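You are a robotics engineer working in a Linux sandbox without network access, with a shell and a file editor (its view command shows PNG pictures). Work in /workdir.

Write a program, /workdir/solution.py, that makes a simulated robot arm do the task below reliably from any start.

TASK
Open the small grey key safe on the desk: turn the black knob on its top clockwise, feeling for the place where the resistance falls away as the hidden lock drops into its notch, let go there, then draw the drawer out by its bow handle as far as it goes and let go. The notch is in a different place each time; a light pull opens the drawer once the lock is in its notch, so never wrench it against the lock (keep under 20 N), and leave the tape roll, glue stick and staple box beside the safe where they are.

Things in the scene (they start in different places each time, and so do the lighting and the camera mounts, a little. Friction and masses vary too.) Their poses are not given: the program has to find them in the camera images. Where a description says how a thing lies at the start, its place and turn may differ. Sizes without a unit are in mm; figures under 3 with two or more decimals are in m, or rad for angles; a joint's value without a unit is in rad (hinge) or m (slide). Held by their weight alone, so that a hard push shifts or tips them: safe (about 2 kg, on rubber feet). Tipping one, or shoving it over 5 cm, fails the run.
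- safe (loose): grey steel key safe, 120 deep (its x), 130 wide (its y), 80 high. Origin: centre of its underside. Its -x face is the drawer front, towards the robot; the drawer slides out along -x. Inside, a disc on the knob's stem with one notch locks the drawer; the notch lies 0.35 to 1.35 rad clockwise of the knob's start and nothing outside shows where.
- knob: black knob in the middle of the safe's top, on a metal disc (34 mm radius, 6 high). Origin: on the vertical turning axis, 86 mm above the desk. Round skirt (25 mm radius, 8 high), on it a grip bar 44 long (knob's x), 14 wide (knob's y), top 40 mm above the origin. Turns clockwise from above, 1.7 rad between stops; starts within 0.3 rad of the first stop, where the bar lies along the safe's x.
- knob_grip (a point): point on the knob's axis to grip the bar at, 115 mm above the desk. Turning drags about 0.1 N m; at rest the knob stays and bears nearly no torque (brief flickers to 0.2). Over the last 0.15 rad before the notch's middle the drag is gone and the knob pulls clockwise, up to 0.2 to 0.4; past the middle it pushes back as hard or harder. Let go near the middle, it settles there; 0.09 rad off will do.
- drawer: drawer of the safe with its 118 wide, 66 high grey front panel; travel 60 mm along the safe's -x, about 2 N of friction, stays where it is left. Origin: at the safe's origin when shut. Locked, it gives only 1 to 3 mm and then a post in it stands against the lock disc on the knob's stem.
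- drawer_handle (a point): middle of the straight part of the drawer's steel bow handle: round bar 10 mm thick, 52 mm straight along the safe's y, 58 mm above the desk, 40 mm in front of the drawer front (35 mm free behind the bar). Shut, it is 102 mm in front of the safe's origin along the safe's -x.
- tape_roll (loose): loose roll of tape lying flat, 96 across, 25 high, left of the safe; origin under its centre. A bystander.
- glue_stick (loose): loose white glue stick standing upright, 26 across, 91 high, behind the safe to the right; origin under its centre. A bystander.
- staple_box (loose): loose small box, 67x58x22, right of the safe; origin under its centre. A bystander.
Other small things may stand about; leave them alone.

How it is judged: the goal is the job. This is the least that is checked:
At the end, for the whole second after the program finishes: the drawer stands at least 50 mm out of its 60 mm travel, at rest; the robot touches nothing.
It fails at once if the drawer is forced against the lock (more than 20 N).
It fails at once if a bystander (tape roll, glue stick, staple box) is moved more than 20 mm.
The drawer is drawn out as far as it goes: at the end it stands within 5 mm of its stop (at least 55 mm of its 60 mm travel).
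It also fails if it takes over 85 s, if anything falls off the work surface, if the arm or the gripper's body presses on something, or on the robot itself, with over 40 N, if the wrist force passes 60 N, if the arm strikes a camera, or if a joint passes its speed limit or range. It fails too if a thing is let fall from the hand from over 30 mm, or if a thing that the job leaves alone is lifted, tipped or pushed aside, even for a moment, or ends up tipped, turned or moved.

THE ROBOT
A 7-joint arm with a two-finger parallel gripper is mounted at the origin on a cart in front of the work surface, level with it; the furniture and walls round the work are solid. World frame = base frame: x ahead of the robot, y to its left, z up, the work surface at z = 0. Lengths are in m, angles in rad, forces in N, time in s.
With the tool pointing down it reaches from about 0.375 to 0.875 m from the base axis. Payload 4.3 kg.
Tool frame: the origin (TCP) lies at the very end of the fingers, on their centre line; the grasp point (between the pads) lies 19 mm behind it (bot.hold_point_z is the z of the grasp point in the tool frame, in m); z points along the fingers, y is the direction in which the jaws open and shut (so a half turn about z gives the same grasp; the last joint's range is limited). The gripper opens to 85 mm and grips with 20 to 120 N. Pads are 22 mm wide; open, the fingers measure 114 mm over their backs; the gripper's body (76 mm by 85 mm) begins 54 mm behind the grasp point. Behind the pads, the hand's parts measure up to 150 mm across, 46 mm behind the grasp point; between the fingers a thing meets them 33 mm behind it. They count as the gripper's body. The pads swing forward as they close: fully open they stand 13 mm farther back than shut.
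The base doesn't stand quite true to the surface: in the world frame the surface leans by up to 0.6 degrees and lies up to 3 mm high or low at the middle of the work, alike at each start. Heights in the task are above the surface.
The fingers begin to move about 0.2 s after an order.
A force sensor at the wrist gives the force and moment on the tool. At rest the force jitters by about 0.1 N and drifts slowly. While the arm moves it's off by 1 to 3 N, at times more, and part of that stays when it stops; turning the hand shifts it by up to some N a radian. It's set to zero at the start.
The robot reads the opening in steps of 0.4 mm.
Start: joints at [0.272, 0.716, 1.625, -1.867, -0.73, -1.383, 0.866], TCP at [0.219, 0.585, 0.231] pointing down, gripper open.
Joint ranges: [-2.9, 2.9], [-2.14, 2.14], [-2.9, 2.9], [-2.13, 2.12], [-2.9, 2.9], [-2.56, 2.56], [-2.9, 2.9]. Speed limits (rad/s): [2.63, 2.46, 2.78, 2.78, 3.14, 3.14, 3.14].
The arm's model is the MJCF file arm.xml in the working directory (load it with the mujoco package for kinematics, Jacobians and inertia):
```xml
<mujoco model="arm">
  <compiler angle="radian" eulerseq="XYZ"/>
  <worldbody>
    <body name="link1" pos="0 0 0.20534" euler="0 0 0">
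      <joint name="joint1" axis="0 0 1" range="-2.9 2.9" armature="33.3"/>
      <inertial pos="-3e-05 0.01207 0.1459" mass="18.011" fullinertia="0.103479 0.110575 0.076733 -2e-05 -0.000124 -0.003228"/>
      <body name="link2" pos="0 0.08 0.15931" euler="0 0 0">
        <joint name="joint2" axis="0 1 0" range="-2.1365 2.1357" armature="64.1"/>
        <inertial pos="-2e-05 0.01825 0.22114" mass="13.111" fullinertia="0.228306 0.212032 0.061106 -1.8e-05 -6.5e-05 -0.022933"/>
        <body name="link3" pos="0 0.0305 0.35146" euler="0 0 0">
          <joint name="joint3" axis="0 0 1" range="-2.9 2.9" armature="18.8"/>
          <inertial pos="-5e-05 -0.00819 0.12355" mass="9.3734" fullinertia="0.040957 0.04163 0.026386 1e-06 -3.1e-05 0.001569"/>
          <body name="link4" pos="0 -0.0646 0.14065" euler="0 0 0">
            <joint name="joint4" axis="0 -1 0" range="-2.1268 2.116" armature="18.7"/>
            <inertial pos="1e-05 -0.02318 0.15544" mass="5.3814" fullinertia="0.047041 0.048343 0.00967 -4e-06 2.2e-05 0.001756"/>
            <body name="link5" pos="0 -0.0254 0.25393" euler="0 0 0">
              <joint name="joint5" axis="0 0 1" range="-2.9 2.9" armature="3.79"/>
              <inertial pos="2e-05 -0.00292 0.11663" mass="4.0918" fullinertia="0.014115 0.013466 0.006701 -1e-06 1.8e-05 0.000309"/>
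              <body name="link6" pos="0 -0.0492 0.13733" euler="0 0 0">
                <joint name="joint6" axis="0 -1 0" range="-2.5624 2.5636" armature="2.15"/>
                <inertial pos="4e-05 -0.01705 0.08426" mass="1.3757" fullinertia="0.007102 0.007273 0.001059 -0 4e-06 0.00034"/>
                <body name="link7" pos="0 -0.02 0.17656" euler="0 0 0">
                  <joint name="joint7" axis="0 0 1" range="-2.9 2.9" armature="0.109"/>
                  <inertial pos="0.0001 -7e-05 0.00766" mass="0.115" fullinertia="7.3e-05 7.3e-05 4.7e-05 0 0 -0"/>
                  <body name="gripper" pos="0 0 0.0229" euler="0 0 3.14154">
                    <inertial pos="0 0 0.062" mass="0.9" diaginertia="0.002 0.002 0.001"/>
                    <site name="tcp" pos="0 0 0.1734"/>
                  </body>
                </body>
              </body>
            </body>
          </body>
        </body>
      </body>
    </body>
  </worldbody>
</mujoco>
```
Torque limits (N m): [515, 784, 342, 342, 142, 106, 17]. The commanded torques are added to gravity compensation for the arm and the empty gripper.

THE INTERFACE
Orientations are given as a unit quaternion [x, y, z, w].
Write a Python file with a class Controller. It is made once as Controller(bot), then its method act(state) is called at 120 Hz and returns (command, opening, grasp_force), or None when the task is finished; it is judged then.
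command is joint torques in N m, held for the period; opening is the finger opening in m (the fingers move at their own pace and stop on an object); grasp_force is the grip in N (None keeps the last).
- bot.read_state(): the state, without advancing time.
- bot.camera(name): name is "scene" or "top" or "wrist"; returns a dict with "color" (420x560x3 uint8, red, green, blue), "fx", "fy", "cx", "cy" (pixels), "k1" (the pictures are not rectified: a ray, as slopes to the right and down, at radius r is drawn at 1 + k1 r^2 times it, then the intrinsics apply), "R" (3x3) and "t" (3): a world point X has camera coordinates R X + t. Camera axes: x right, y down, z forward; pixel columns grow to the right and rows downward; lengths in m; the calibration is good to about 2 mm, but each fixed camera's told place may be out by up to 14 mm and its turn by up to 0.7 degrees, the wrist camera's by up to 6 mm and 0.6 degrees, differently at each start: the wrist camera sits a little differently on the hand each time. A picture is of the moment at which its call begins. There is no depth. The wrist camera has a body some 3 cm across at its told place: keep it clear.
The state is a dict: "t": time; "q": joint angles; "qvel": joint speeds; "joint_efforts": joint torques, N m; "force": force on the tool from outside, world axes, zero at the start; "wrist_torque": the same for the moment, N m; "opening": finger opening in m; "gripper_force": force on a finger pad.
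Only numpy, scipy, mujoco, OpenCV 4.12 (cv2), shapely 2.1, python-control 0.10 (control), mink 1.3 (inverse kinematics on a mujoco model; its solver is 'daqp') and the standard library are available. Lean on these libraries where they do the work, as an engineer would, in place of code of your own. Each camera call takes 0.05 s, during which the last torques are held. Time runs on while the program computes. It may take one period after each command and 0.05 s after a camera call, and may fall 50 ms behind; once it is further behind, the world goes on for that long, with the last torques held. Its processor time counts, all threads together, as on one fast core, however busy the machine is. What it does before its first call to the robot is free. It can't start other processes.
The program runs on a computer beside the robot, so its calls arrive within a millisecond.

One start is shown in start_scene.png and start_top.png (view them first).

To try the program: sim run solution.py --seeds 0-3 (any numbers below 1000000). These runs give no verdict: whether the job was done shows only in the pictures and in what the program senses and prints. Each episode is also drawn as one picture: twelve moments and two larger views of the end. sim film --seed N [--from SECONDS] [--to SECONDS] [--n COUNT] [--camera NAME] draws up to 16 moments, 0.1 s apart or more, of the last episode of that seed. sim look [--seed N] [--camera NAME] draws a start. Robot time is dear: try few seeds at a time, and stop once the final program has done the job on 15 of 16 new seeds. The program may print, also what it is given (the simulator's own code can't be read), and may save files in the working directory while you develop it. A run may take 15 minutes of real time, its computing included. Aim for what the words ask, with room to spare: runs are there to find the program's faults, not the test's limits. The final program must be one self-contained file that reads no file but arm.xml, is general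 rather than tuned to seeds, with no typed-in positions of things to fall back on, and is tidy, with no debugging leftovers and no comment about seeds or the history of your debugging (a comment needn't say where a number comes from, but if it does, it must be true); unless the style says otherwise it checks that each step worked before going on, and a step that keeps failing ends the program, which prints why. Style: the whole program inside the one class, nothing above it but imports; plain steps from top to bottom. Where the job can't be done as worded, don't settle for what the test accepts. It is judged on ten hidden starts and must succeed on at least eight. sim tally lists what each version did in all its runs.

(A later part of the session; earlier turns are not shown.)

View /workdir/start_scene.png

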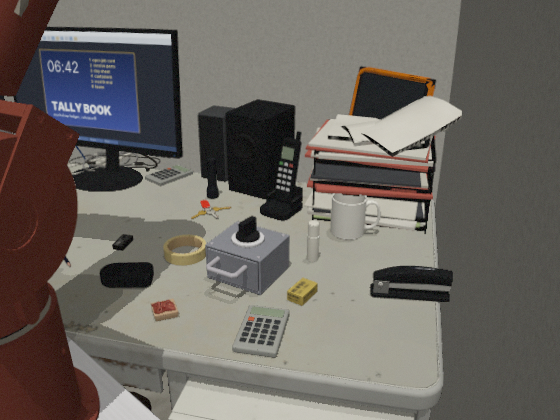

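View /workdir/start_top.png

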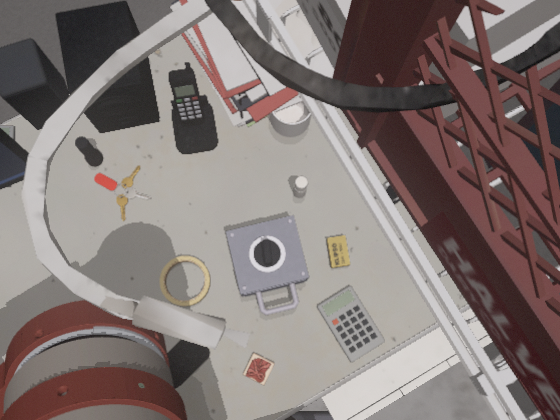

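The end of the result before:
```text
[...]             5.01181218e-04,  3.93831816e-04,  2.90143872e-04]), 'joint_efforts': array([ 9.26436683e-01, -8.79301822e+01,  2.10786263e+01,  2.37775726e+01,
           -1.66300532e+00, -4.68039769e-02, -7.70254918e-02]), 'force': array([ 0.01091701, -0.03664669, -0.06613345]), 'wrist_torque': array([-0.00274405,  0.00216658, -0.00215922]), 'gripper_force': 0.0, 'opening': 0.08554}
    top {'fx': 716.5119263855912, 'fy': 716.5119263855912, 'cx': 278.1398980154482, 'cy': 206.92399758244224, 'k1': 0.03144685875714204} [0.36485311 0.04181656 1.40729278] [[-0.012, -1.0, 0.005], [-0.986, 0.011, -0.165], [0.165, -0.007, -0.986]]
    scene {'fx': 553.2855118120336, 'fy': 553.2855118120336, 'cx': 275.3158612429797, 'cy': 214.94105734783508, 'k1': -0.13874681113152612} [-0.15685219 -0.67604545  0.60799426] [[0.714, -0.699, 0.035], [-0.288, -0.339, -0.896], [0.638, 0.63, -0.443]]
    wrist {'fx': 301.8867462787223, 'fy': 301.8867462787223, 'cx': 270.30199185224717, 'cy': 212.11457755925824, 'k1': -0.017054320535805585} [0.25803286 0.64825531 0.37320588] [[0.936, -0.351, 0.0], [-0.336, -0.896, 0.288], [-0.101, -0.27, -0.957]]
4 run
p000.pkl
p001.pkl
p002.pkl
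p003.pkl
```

```bash
cd /workdir; cat > k.py <<'E'
import numpy as np, pickle, mujoco, cv2
np.set_printoptions(precision=4,suppress=True,linewidth=150)
m=mujoco.MjModel.from_xml_path('arm.xml'); d=mujoco.MjData(m)
def fk(q):
    d.qpos[:]=q; mujoco.mj_forward(m,d); return d.site_xpos[0].copy(), d.site_xmat[0].reshape(3,3).copy()
def back(c,u,v,z):
    K=np.array([[c['fx'],0,c['cx']],[0,c['fy'],c['cy']],[0,0,1]])
    x=cv2.undistortPoints(np.array([[[u,v]]],float),K,np.array([c['k1'],0,0,0]))[0,0]
    R=np.array(c['R']);o=-R.T@c['t'];r=R.T@[*x,1]
    return o+r*(z-o[2])/r[2]
if __name__=='__main__':
    P=[pickle.load(open(f'd/p00{i}.pkl','rb')) for i in range(4)]
    p,R=fk(P[0]['state']['q']);print(p,R); print(d.xpos)
    c=P[0]['wrist'];Rc=np.array(c['R']);print(R.T@(-Rc.T@c['t']-p), R.T@Rc.T)
    for i,uv in enumerate([(267,253),(227,184),(290,197),(275,223)]): print(back(P[i]['top'],*uv,.086))
    for uv in [(195,110),(100,60),(290,115),(240,60),(355,320),(258,370)]: print(uv,back(P[0]['top'],*uv,.05))
    cv2.imwrite('m.png',np.hstack([cv2.resize(P[i]['top']['color'][130:340,170:380,::-1],None,fx=2.3,fy=2.3,interpolation=cv2.INTER_CUBIC) for i in range(4)]))
E
python k.py
```

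View /workdir/m.png

```text
[0.2188 0.5852 0.2309] [[ 0.3502  0.9367 -0.0005]
 [ 0.9367 -0.3502 -0.0006]
 [-0.0007 -0.0003 -1.    ]]
[[ 0.      0.      0.    ]
 [ 0.      0.      0.2053]
 [-0.0215  0.0771  0.3647]
 [ 0.1926  0.1684  0.6298]
 [ 0.3275  0.2095  0.6935]
 [ 0.2242  0.4339  0.6294]
 [ 0.2016  0.5757  0.6038]
 [ 0.2189  0.5853  0.4272]
 [ 0.2189  0.5853  0.4043]]
[ 0.0727  0.0146 -0.1424] [[-0.0011 -0.9577 -0.2878]
 [ 1.     -0.0013  0.0004]
 [-0.0008 -0.2878  0.9577]]
[0.4999 0.0546 0.086 ]
[0.6424 0.1368 0.086 ]
[0.5822 0.0226 0.086 ]
[0.5779 0.0571 0.086 ]
(195, 110) [0.7868 0.1935 0.05  ]
(100, 60) [0.891  0.3818 0.05  ]
(290, 115) [0.7747 0.0072 0.05  ]
(240, 60) [0.8888 0.1048 0.05  ]
(355, 320) [ 0.3761 -0.1085  0.05  ]
(258, 370) [0.2872 0.0736 0.05  ]
```

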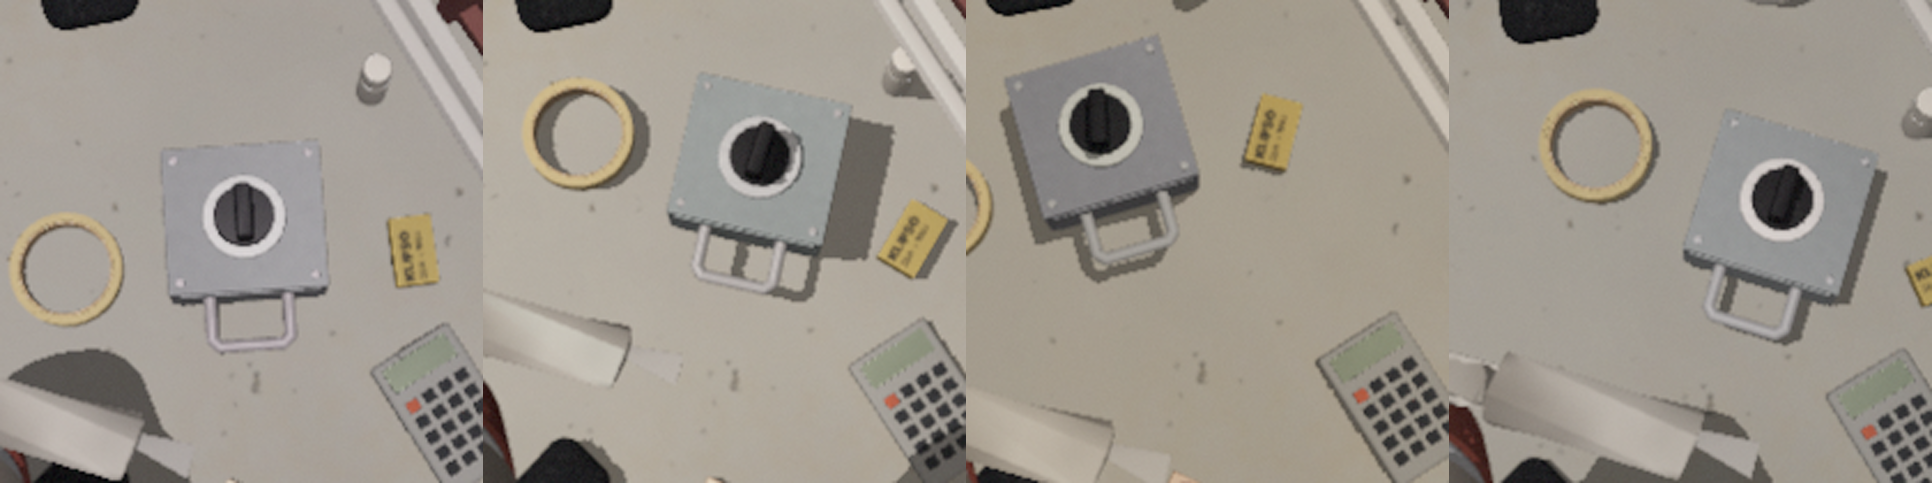

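```bash
cd /workdir; cat > k2.py <<'E'
from k import *
P=[pickle.load(open(f'd/p00{i}.pkl','rb')) for i in range(4)]
c=P[0]['scene']
for n,uv in dict(mon=(110,178),deskcorner=(440,385),wallbase=(436,200),wall2=(438,300),spk=(262,195),phone=(280,215)).items(): print(n,back(c,*uv,0))
for i in range(4): print(-np.array(P[i]['top']['R']).T@P[i]['top']['t'])
cv2.imwrite('m.png',np.vstack([np.hstack([P[i][n]['color'][...,::-1] for i in range(4)]) for n in ['top','scene']]))
from scipy.optimize import minimize
for z in (.04,.1):
  best=[]
  for q3 in (-1.5,-.7,0,.7,1.5):
    def con(q):
        p,R=fk(q); return [p[2]-z,R[0,2],R[1,2],p[1],q[2]-q3]
    r=minimize(lambda q:fk(q)[0][0],[-q3/2,.3,q3,-2,0,-.9,0],constraints={'type':'eq','fun':con},bounds=[(a+.05,b-.05) for a,b in m.jnt_range])
    print(z,q3,r.success,r.fun,r.x,d.xpos[4])
E
python k2.py
```

View /workdir/m.png

```text
mon [0.5269 0.6616 0.    ]
deskcorner [ 0.4944 -0.4136  0.    ]
wallbase [ 1.119  -0.0306  0.    ]
wall2 [ 0.7003 -0.2854  0.    ]
spk [0.7767 0.2973 0.    ]
phone [0.7284 0.1805 0.    ]
[0.3649 0.0418 1.4073]
[0.3505 0.0418 1.414 ]
[0.3574 0.0529 1.3762]
[0.3675 0.0607 1.387 ]
0.04 -1.5 False -0.5239276565492634 [-1.3193  2.0857 -1.5    -2.0647  2.85   -0.1233  0.    ] [ 0.2171 -0.4192  0.1784]
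0.04 -0.7 True 0.3485072219924823 [ 0.5721  0.8454 -0.7    -2.0768  1.0097 -0.6057 -0.    ] [0.2533 0.2358 0.7223]
0.04 0 True 0.4567915634010839 [ 0.1068  0.6181  0.     -2.0768  0.     -0.4467  0.    ] [0.2786 0.076  0.7657]
0.04 0.7 True 0.5534517835562097 [-0.4384  0.6479  0.7    -2.0768 -0.6873 -0.6596  0.    ] [ 0.3249 -0.0848  0.7319]
0.04 1.5 True 0.6091546472746447 [-0.8915  1.0607  1.5    -2.0768 -1.1428 -1.2759 -0.    ] [ 0.372  -0.292   0.5487]
0.1 -1.5 True -0.7534261174726377 [-2.85    1.522  -1.5    -0.7668  1.486  -1.5569 -0.0086] [-0.4373 -0.2419  0.453 ]
0.1 -0.7 True 0.34934260429291414 [ 0.6228  0.6767 -0.7    -2.0768  0.7311 -0.6488  0.    ] [0.1883 0.2105 0.7744]
0.1 0 True 0.4464004175476235 [ 0.1093  0.4846  0.     -2.0768 -0.     -0.5802 -0.    ] [0.2229 0.0706 0.8001]
0.1 0.7 True 0.5354446120844278 [-0.4353  0.5093  0.7    -2.0768 -0.4942 -0.7237  0.    ] [ 0.2763 -0.0611  0.774 ]
0.1 1.5 True 0.5977354761568798 [-0.9048  0.8691  1.5    -2.0768 -0.9555 -1.2024 -0.    ] [ 0.3412 -0.2628  0.6331]
```

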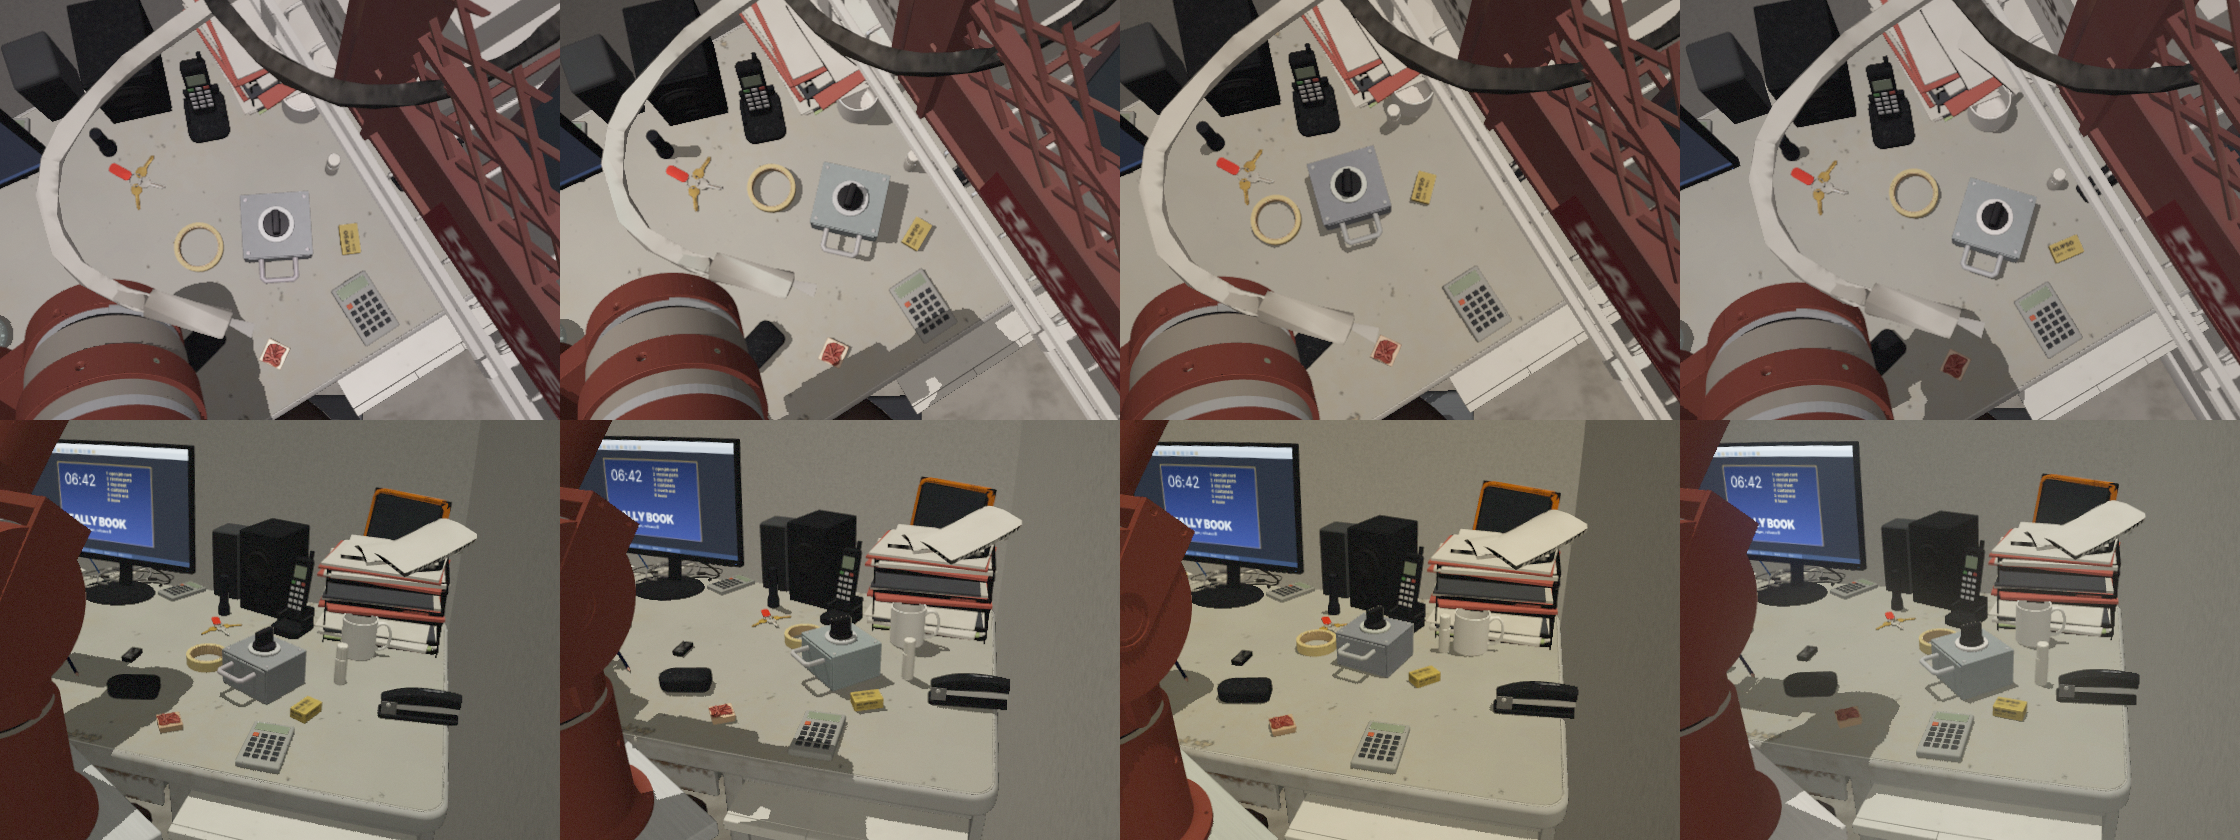

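```bash
cd /workdir; cat > k3.py <<'E'
from k import *
P=[pickle.load(open(f'd/p00{i}.pkl','rb')) for i in range(4)]
def tri(uvs):
    A=0;b=0
    for p,uv in zip(P,uvs):
        c=p['top'];o=-np.array(c['R']).T@c['t'];r=back(c,*uv,0)-o;r/=np.linalg.norm(r);N=np.eye(3)-np.outer(r,r);A=A+N;b=b+N@o
    return np.linalg.solve(A,b)
print(tri([(229,325),(232,285),(232,328),(276,322)]))
print(tri([(441,203),(433,175),(450,198),(487,203)]))
from scipy.optimize import minimize
for z in (.04,):
  for q3 in (-1.2,-1,-.85,-.7,-.5):
    def con(q):
        p,R=fk(q); return [p[2]-z,R[0,2],R[1,2],p[1]-.05,q[2]-q3]
    r=minimize(lambda q:fk(q)[0][0],[.6,.85,q3,-2,1,-.6,0],constraints={'type':'eq','fun':con},bounds=[(a+.08,b-.08) for a,b in m.jnt_range])
    print(z,q3,r.success,np.hypot(r.fun,.05),r.x,d.xpos[4],d.xpos[6])
for p in [(.5,0,.2),(.5,0,.1),(.65,.15,.1),(.65,0,.2),(.55,.1,.04),(.36,0,.04),(.36,.12,.04)]:
  for q3 in (-.7,-.9):
    def con(q):
        x,R=fk(q); return [*(x-p),R[0,2],R[1,2],q[2]-q3,R[1,0]]
    from scipy.optimize import least_squares
    r=least_squares(con,[.6,.85,q3,-2,1,-.6,0]);print(p,r.x,r.cost<1e-9,fk(r.x)[1][:,0])
E
python k3.py
```

```text
[0.3644 0.0571 1.2316]
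[ 0.4064 -0.0126  1.1507]
0.04 -1.2 True 0.3312507726445902 [ 0.8756  1.2836 -1.2    -2.0468  1.4676 -1.1167  0.    ] [0.2245 0.4051 0.5618] [0.3452 0.0592 0.4129]
0.04 -1 True 0.33834809447445013 [ 0.8358  1.0809 -1.     -2.0468  1.308  -0.8771  0.    ] [0.218  0.3538 0.6442] [0.3511 0.0613 0.4129]
0.04 -0.85 True 0.3477398659639649 [ 0.7799  0.9559 -0.85   -2.0468  1.1622 -0.7325 -0.    ] [0.2182 0.3112 0.6882] [0.3591 0.0633 0.4129]
0.04 -0.7 True 0.3611127355471023 [ 0.707   0.8553 -0.7    -2.0468  0.9908 -0.6203 -0.    ] [0.222  0.27   0.7189] [0.3704 0.0654 0.4129]
0.04 -0.5 True 0.3855868654953727 [ 0.5885  0.7551 -0.5    -2.0468  0.7239 -0.5191 -0.    ] [0.2319 0.2195 0.7442] [0.3909 0.0681 0.4129]
(0.5, 0, 0.2) [ 0.5348  0.6881 -0.7    -1.6339  0.5049 -1.0081 -0.3286] True [ 1.  0. -0.]
(0.5, 0, 0.2) [ 0.6049  0.8146 -0.9    -1.5852  0.6977 -1.0906 -0.4775] True [ 1.  0. -0.]
(0.5, 0, 0.1) [ 0.5133  0.8627 -0.7    -1.6898  0.7035 -0.8579 -0.4943] True [ 1. -0.  0.]
(0.5, 0, 0.1) [ 0.5808  0.9956 -0.9    -1.6419  0.9151 -0.9778 -0.6484] True [ 1. -0. -0.]
(0.65, 0.15, 0.1) [ 0.6003  1.0797 -0.7    -1.1847  0.6882 -1.1071 -0.1302] True [ 1.  0. -0.]
(0.65, 0.15, 0.1) [ 0.6412  1.1833 -0.9    -1.1407  0.8933 -1.1966 -0.2297] True [ 1.  0. -0.]
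(0.65, 0, 0.2) [ 0.3859  0.9315 -0.7    -1.176   0.5814 -1.2269 -0.2977] True [ 1. -0. -0.]
(0.65, 0, 0.2) [ 0.4279  1.0338 -0.9    -1.1318  0.7729 -1.3015 -0.3985] True [ 1.  0. -0.]
(0.55, 0.1, 0.04) [ 0.6394  1.0407 -0.7    -1.5335  0.8093 -0.8756 -0.3548] True [ 1. -0.  0.]
(0.55, 0.1, 0.04) [ 0.6984  1.1664 -0.9    -1.4886  1.0234 -1.0036 -0.4842] True [ 1.  0. -0.]
(0.36, 0, 0.04) [ 0.5685  0.8544 -0.7    -2.0495  0.9925 -0.619  -0.8318] True [1. 0. 0.]
(0.36, 0, 0.04) [ 0.649   1.0058 -0.9    -2.0084  1.193  -0.792  -1.0011] True [1. 0. 0.]
(0.36, 0.12, 0.04) [ 0.8831  0.8703 -0.7    -2.0027  0.9656 -0.6421 -0.4726] True [1. 0. 0.]
(0.36, 0.12, 0.04) [ 0.9622  1.0197 -0.9    -1.9607  1.1697 -0.8109 -0.64  ] True [ 1. -0. -0.]
```

```bash
cd /workdir; cat > t1.py <<'E'
from k import *
import glob
def flat(c,centre,half,step,z):
    g=np.arange(-half,half+step/2,step)
    X,Y=np.meshgrid(g+centre[0],g+centre[1],indexing='ij')
    P=np.stack([X,Y,X*0+z],-1)@np.array(c['R']).T+c['t']
    s=P[...,:2]/P[...,2:];s*=1+c['k1']*(s**2).sum(-1,keepdims=True)
    uv=(s*[c['fx'],c['fy']]+[c['cx'],c['cy']]).astype('f')
    return cv2.remap(c['color'],uv[...,0],uv[...,1],cv2.INTER_LINEAR),g
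if __name__=='__main__':
  for f in sorted(glob.glob('d/p*')):
    p=pickle.load(open(f,'rb'))
    for n in ['top','scene']:
        im,g=flat(p[n],(.6,0),.4,.002,.086)
        im=im.min(2).astype('f')
        r=np.hypot(*np.mgrid[-22:23,-22:23])*2
        T=np.select([r<25,r<34],[0.1,1],.65).astype('f')
        S=cv2.matchTemplate(im,T,cv2.TM_CCOEFF_NORMED)
        o=[]
        for k in range(2):
            _,s,_,(j,i)=cv2.minMaxLoc(S);o+=[round(s,2),round(.6+g[i+22],3),round(g[j+22],3)];cv2.circle(S,(j,i),20,0,-1)
        print(n,*o)
E
python t1.py
```

```text
top 0.94 0.556 0.038 0.61 0.52 -0.098
scene 0.58 0.542 0.046 0.57 0.426 -0.172
top 0.87 0.614 0.018 0.55 0.532 -0.104
scene 0.6 0.32 0.2 0.54 0.594 0.024
top 0.93 0.61 0.136 0.66 0.308 0.074
scene 0.66 0.254 -0.046 0.59 0.33 0.19
top 0.93 0.59 -0.016 0.65 0.32 0.056
scene 0.68 0.26 -0.036 0.6 0.334 0.2
```

```bash
cd /workdir; cat > probe2.py <<'E'
import cv2, mink, mujoco, pickle, os
import numpy as np
class Controller:
    DT=1/120
    def __init__(self,bot):
        self.bot=bot
        self.model=mujoco.MjModel.from_xml_path('arm.xml')
        self.data=mujoco.MjData(self.model)
        self.ref=mink.Configuration(self.model)
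        self.hand_task=mink.FrameTask('tcp','site',position_cost=1,orientation_cost=1)
        self.elbow_task=mink.PostureTask(self.model,cost=[0,0,.3,0,0,0,0])
        self.state=bot.read_state()
        self.ref.update(self.state['q'])
        self.sense()
        self.goal=np.r_[self.tcp,self.yaw,self.state['q'][2]]
        self.vel=np.zeros(7); self.integ=np.zeros(7)
        self.opening=.085;self.grip=20
        self.log=[];self.pics=[]
        self.steps=self.job()
    def sense(self):
        d=self.data; d.qpos[:]=self.state['q'];d.qvel[:]=self.state['qvel'];mujoco.mj_forward(self.model,d)
        self.tcp=d.site_xpos[0].copy();R=d.site_xmat[0];self.yaw=np.arctan2(R[3],R[0])
    def act(self,st):
        self.dt=np.clip(st['t']-self.state['t'],self.DT,.1)
        self.state=st;self.sense()
        try: next(self.steps)
        except StopIteration:
            pickle.dump((self.log,self.pics),open('d/w%d.pkl'%(self.pics[0]['t'][0]*1e4),'wb'));return None
        x,y,z,yaw,el=self.goal
        rot=mink.SO3.from_z_radians(yaw)@mink.SO3.from_x_radians(np.pi)
        self.hand_task.set_target(mink.SE3.from_rotation_and_translation(rot,np.array([x,y,z])))
        self.elbow_task.set_target(np.full(7,el))
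        q0=self.ref.q
        v=mink.solve_ik(self.ref,[self.hand_task,self.elbow_task],self.DT,'daqp',damping=1e-6)
        self.ref.integrate_inplace(v,self.DT)
        acc=np.clip((v-self.vel)/self.DT,-8,8);self.vel=v
        e=q0-st['q'];w=25
        self.integ=np.clip(self.integ+e*self.DT,-.002,.002)
        a=acc+w*w*e+1.8*w*(v-st['qvel'])+w*w*4*self.integ
        Ma=np.zeros(7);mujoco.mj_mulM(self.model,self.data,Ma,a)
        tau=Ma
        self.log.append(np.r_[st['t'],self.goal,self.tcp,self.yaw,st['force'],st['wrist_torque'],e,tau,v,st['opening'],st['q']])
        return tau,self.opening,self.grip
    def move(self,goal,T):
        a=self.goal.copy();n=int(T/self.DT)
        for s in np.arange(1,n+1)/n:
            self.goal=a+(np.array(goal)-a)*s**3*(10-15*s+6*s*s);yield
    def wait(self,T):
        for _ in range(int(T/self.DT)): yield
    def flat(self,c,centre,half,step,z):
        g=np.arange(-half,half+step/2,step)
        X,Y=np.meshgrid(g+centre[0],g+centre[1],indexing='ij')
        P=np.stack([X,Y,X*0+z],-1)@np.array(c['R']).T+c['t']
        s=P[...,:2]/P[...,2:];s*=1+c['k1']*(s**2).sum(-1,keepdims=True)
        uv=(s*[c['fx'],c['fy']]+[c['cx'],c['cy']]).astype('f')
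        return cv2.remap(c['color'],uv[...,0],uv[...,1],cv2.INTER_LINEAR),g
    def job(self):
        c=self.bot.camera('top');self.pics.append(c)
        im,g=self.flat(c,(.6,0),.4,.002,.086)
        r=np.hypot(*np.mgrid[-22:23,-22:23])*2
        S=cv2.matchTemplate(im.min(2).astype('f'),np.select([r<25,r<34],[0.1,1],.65).astype('f'),cv2.TM_CCOEFF_NORMED)
        _,s,_,(j,i)=cv2.minMaxLoc(S);x,y=.6+g[i+22],g[j+22];print(s,x,y)
        yield
        yield from self.move([x,y,.22,1.57,-.95],5)
        for yaw in (1.57,0,-1.57):
            if yaw<1: yield from self.move([x,y,.22,yaw,-.95],1.5)
            yield from self.wait(.5)
            self.pics.append(self.bot.camera('wrist'));yield
        yield from self.move([x,y,.2,0,-.95],1.5)
        self.opening=.04
        yield from self.wait(1)
        self.pics.append(self.bot.camera('wrist'));yield
        yield from self.move([x,y,.2,-1.5,-.95],4)
        yield from self.wait(.5)
E
sim run probe2.py --seeds 1-2; ls d pics
```

```text
seed 1: ran (18.09 s)
  peaks (forces smoothed over 0.04 s; joint_speed as a share of its limit): {'wrist_N': 3.06, 'joint_speed': 0.63}
  printed:
    0.9258548617362976 0.6100000000000003 0.13600000000000045
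seed 2: ran (18.09 s)
  peaks (forces smoothed over 0.04 s; joint_speed as a share of its limit): {'wrist_N': 3.04, 'joint_speed': 0.63}
  printed:
    0.8723620176315308 0.6140000000000003 0.01800000000000035
seed 1 drawn, picture: /workdir/pics/film_6_1.png
seed 2 drawn, picture: /workdir/pics/film_6_2.png
2 run
d:
p000.pkl
p001.pkl
p002.pkl
p003.pkl
w549.pkl
w596.pkl

pics:
film_6_1.png
film_6_2.png
look_1.png
look_2.png
look_3.png
look_4.png
look_5.png
look_6.png
look_7.png
look_8.png
```

```bash
cd /workdir; cat > p.py <<'E'
import pickle,sys,cv2,numpy as np,glob
import matplotlib; matplotlib.use('Agg'); import matplotlib.pyplot as plt
F=sorted(glob.glob('d/w*'))
D=[pickle.load(open(f,'rb')) for f in F]
cv2.imwrite('m.png',np.vstack([np.hstack([c['color'][...,::-1] for c in p[1:]]) for l,p in D]))
fig,A=plt.subplots(6,2,figsize=(18,14))
for k,(l,p) in enumerate(D[:2]):
    L=np.array(l);t=L[:,0]
    for a,y,n in zip(A[:,k],[np.c_[(L[:,1:4]-L[:,6:9])*1e3],L[:,9],L[:,10:13],L[:,13:16],L[:,16:23]*1e3,L[:,23:30]],['perr','yaw','F','M','e','tau']): a.plot(t,y);a.set_title(n);a.grid()
plt.tight_layout();plt.savefig('p.png')
E
python p.py
```

View /workdir/m.png

View /workdir/p.png

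View /workdir/pics/film_6_1.png

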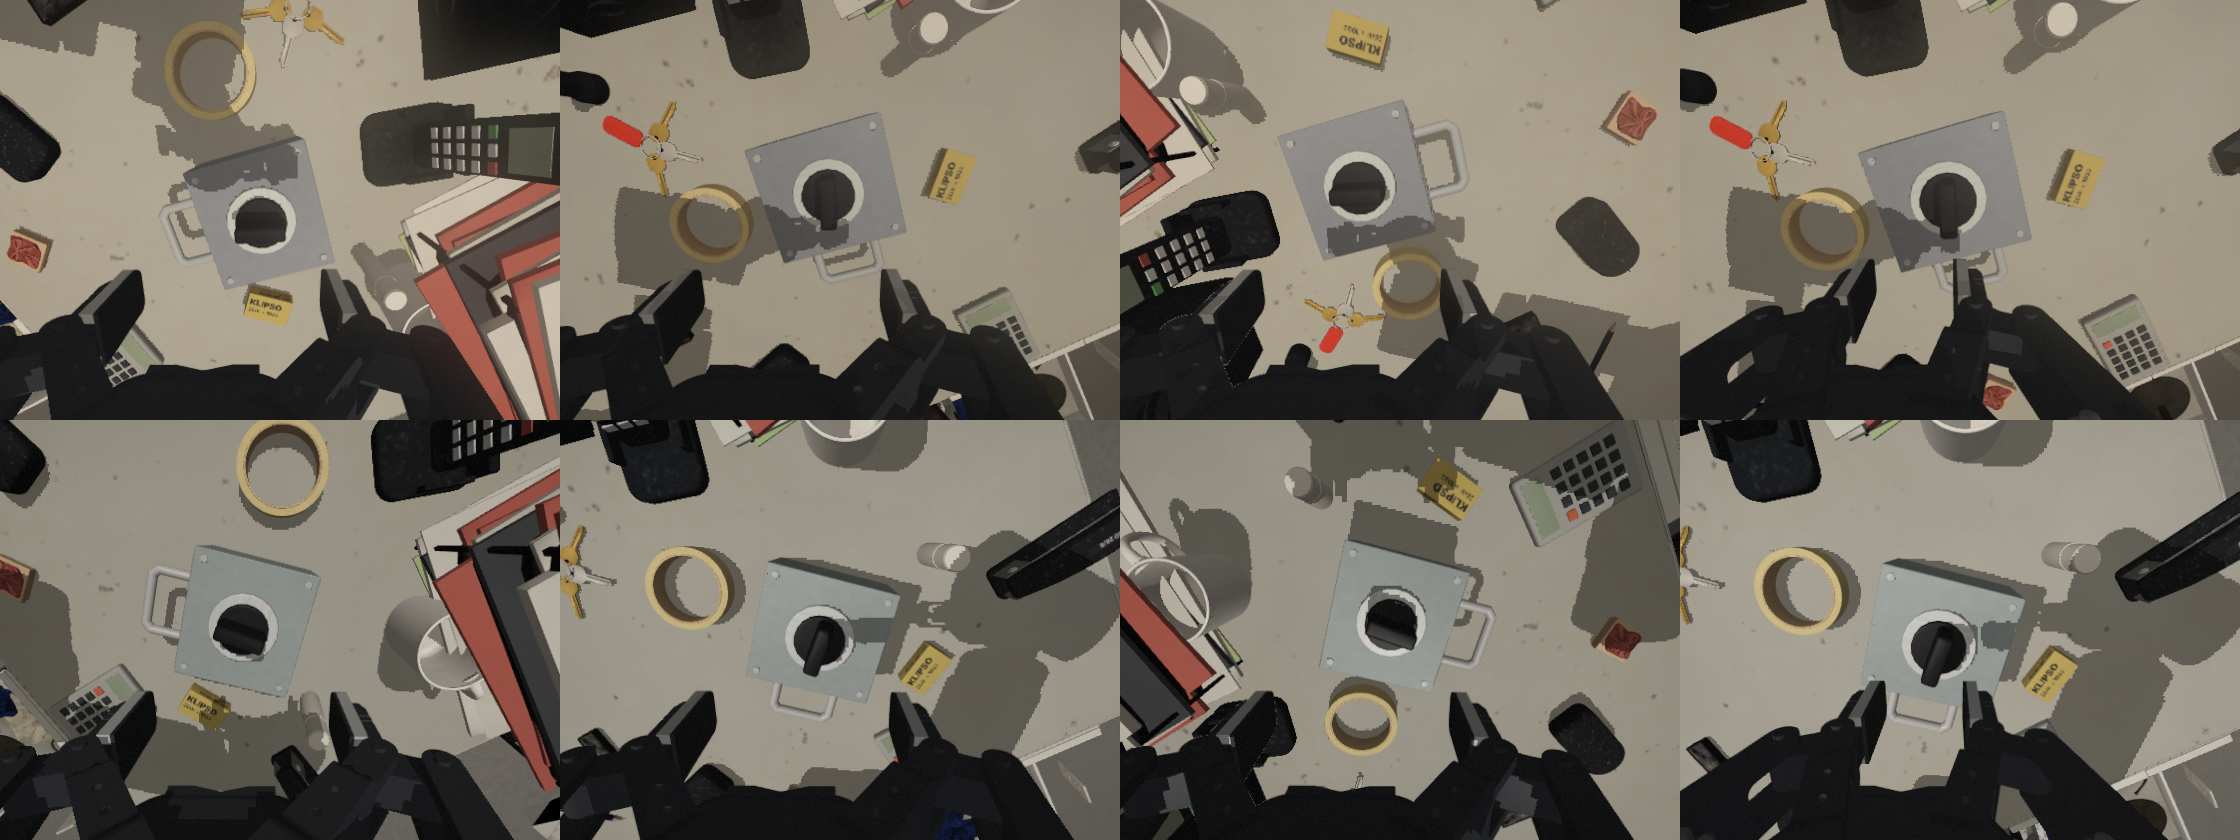

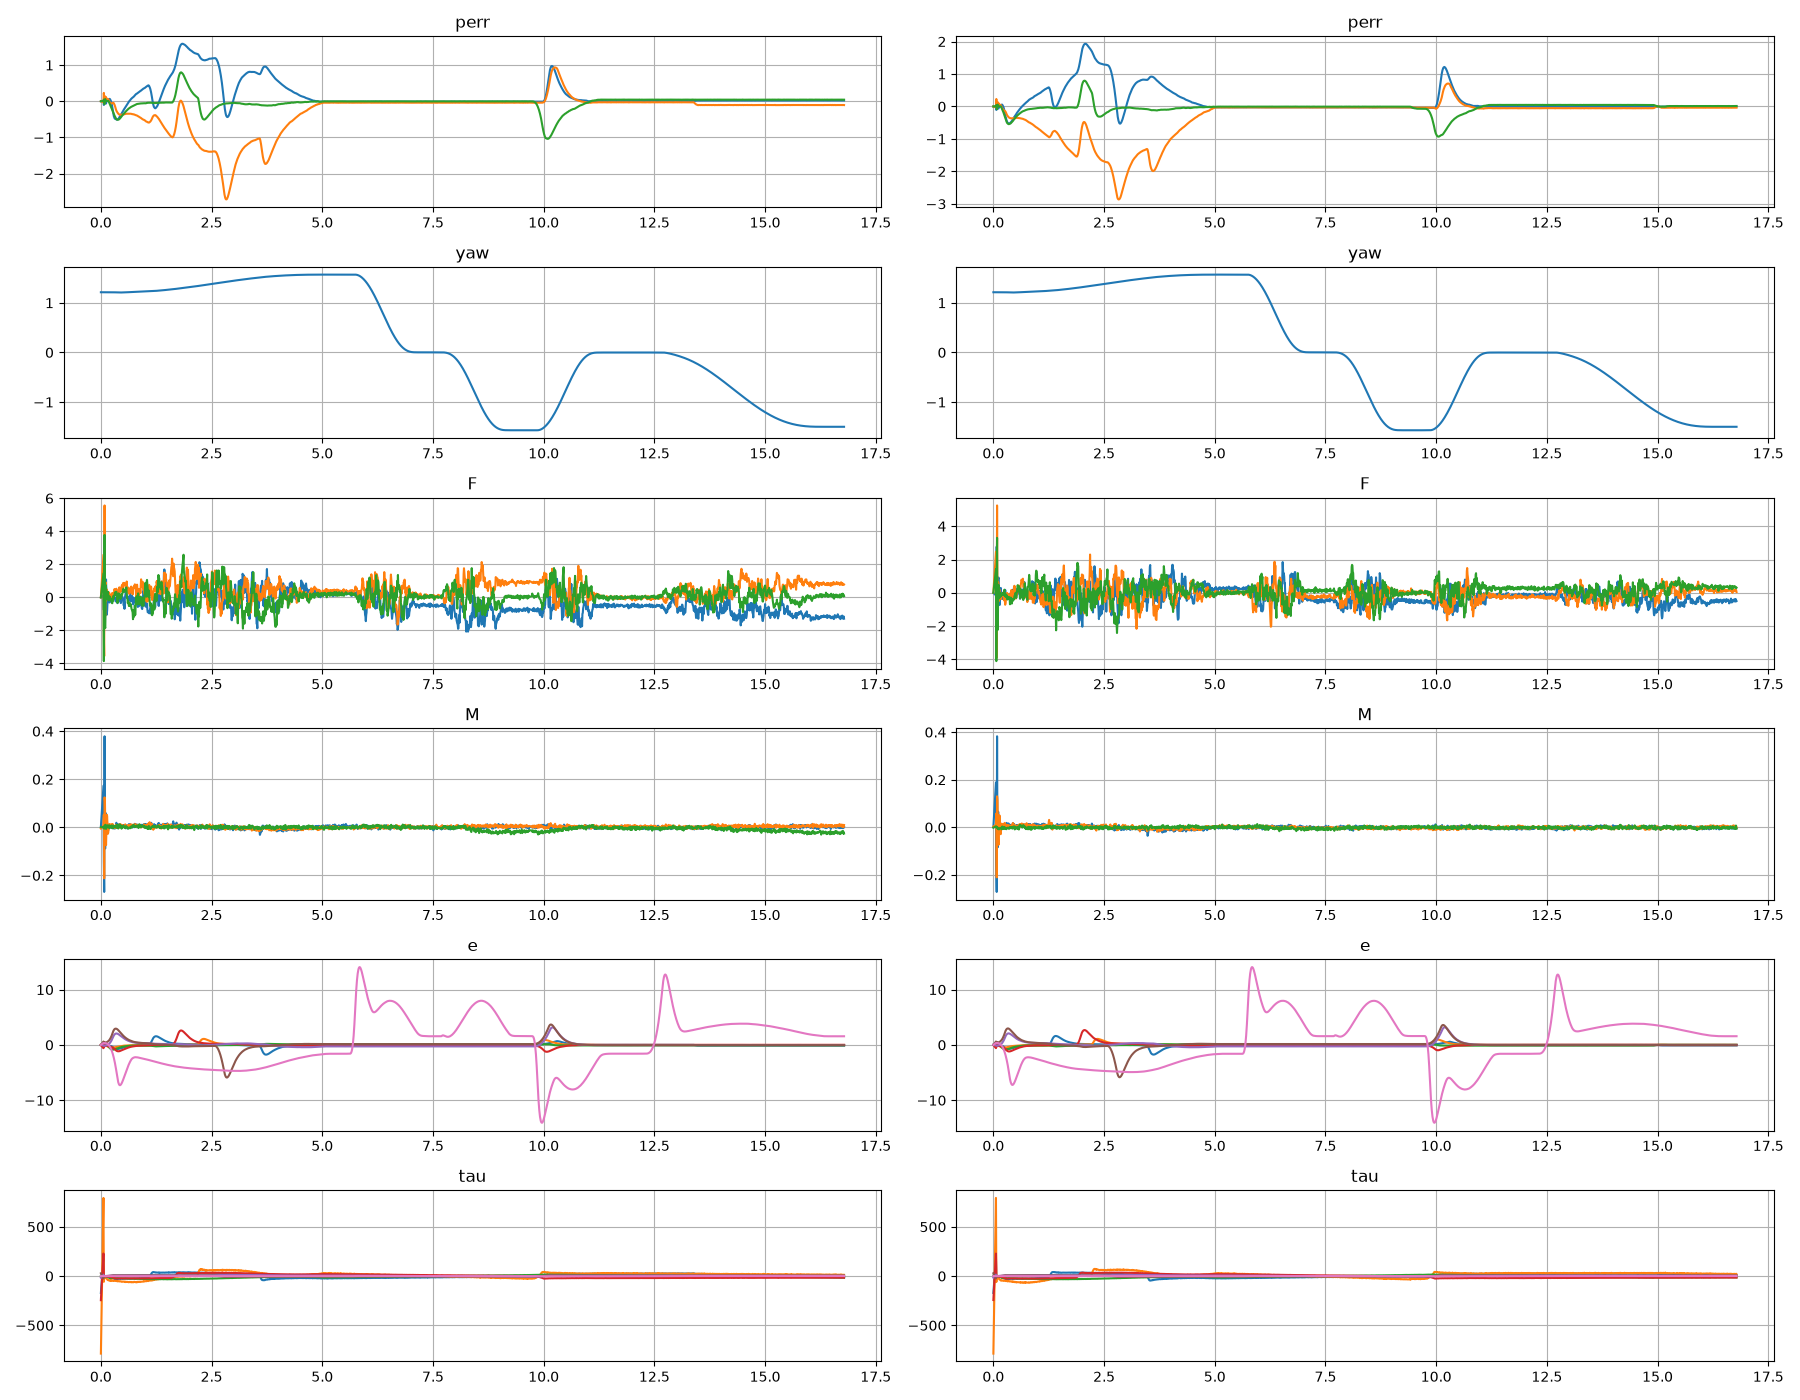

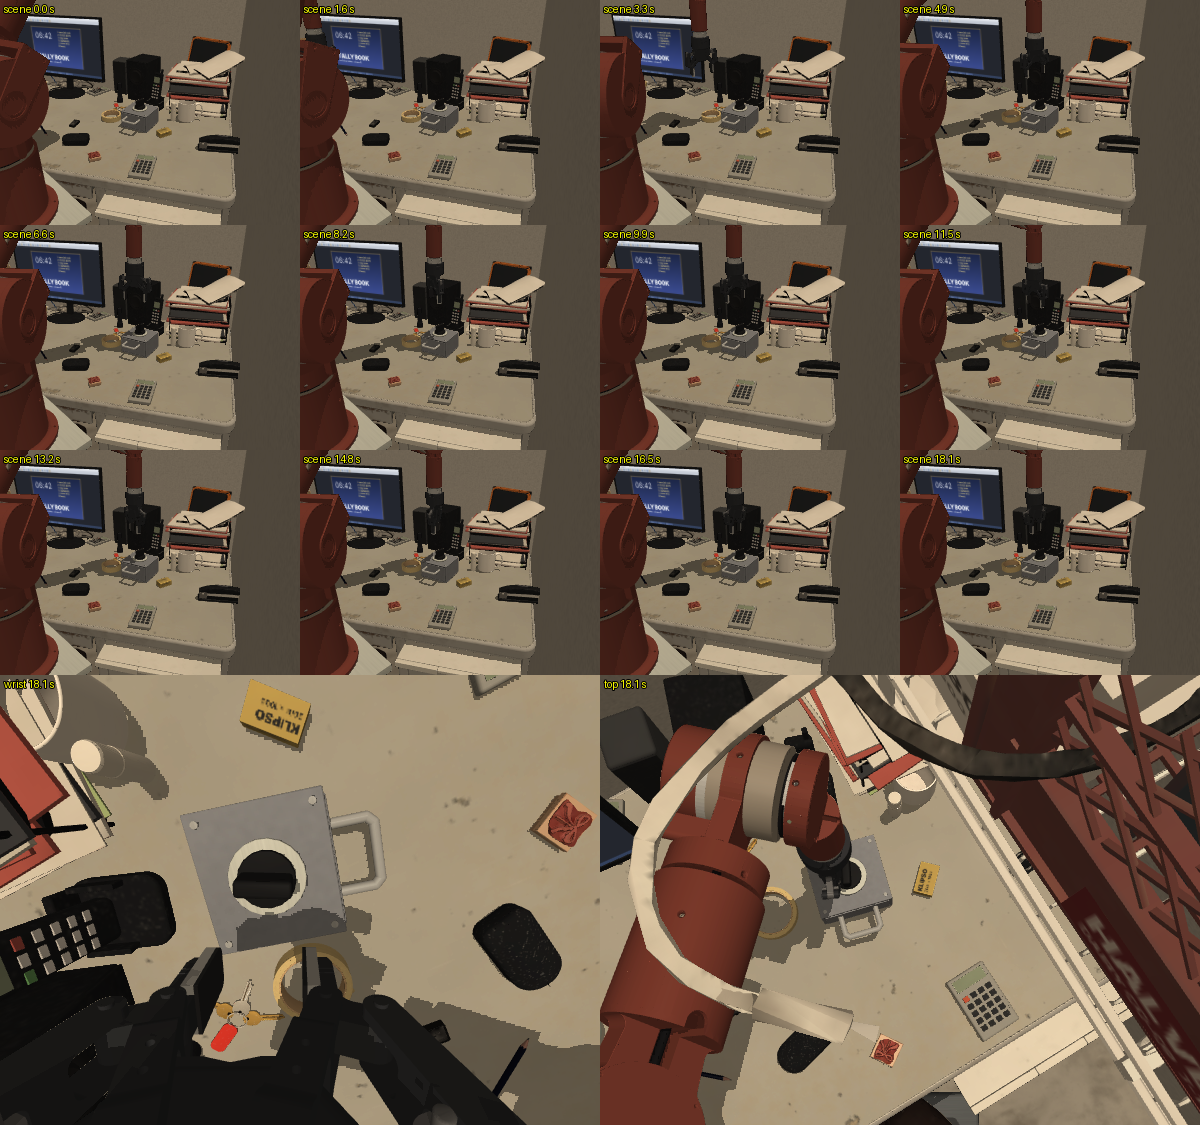

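```bash
cd /workdir; cat > t2.py <<'E'
from t1 import *
D=[pickle.load(open(f,'rb')) for f in sorted(glob.glob('d/w*'))]
rows=[]
for l,p in D:
    L=np.array(l);c0=L[-1,1:3]
    rows.append(np.hstack([(255*(flat(c,c0-[.015,0],.11,.0004,.08)[0][::-1,::-1,::-1]/255)**.6).astype('uint8') for c in p[1:4]]))
    L=L[30:]
    for j in range(7):
        v=L[:,30+j];k=abs(v)>.03
        A=np.c_[np.sign(v),v,v*0+1,np.gradient(v)*120][k]
        s=np.linalg.lstsq(A,L[k,23+j],rcond=None)[0];print(j,s,np.std(A@s-L[k,23+j]))
cv2.imwrite('m.png',np.vstack(rows))
E
python t2.py
```

View /workdir/m.png

```text
0 [23.7692 21.3308  0.2644 33.8755] 1.6085382338359189
1 [28.873  25.47    0.6284 67.1964] 1.9502039271635845
2 [ 7.0445 10.5578 -7.0445 18.7839] 0.4371149732541426
3 [21.0413 20.5596  0.3019 19.3805] 0.9024863047632848
4 [3.2138 7.1008 3.2138 3.7566] 0.1157374213654916
5 [ 5.4791  3.6069 -0.0186  2.1322] 0.3490241598828258
6 [ 0.6251  0.2818 -0.0068  0.1059] 0.11392147440707923
0 [24.4437 15.4813  0.4973 35.0423] 1.6781763995816565
1 [28.724  25.6082  0.62   67.3959] 1.9308652000831703
2 [ 7.0402 10.5389 -7.0402 18.8197] 0.46450490140561673
3 [21.2272 20.0056  0.3292 19.5266] 0.9545947524899916
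4 [3.2086 7.131  3.2086 3.769 ] 0.12483071485539735
5 [ 5.4879  3.5798 -0.0283  2.132 ] 0.31596352184617355
6 [ 0.6245  0.2818 -0.0063  0.1059] 0.113944604694802
```

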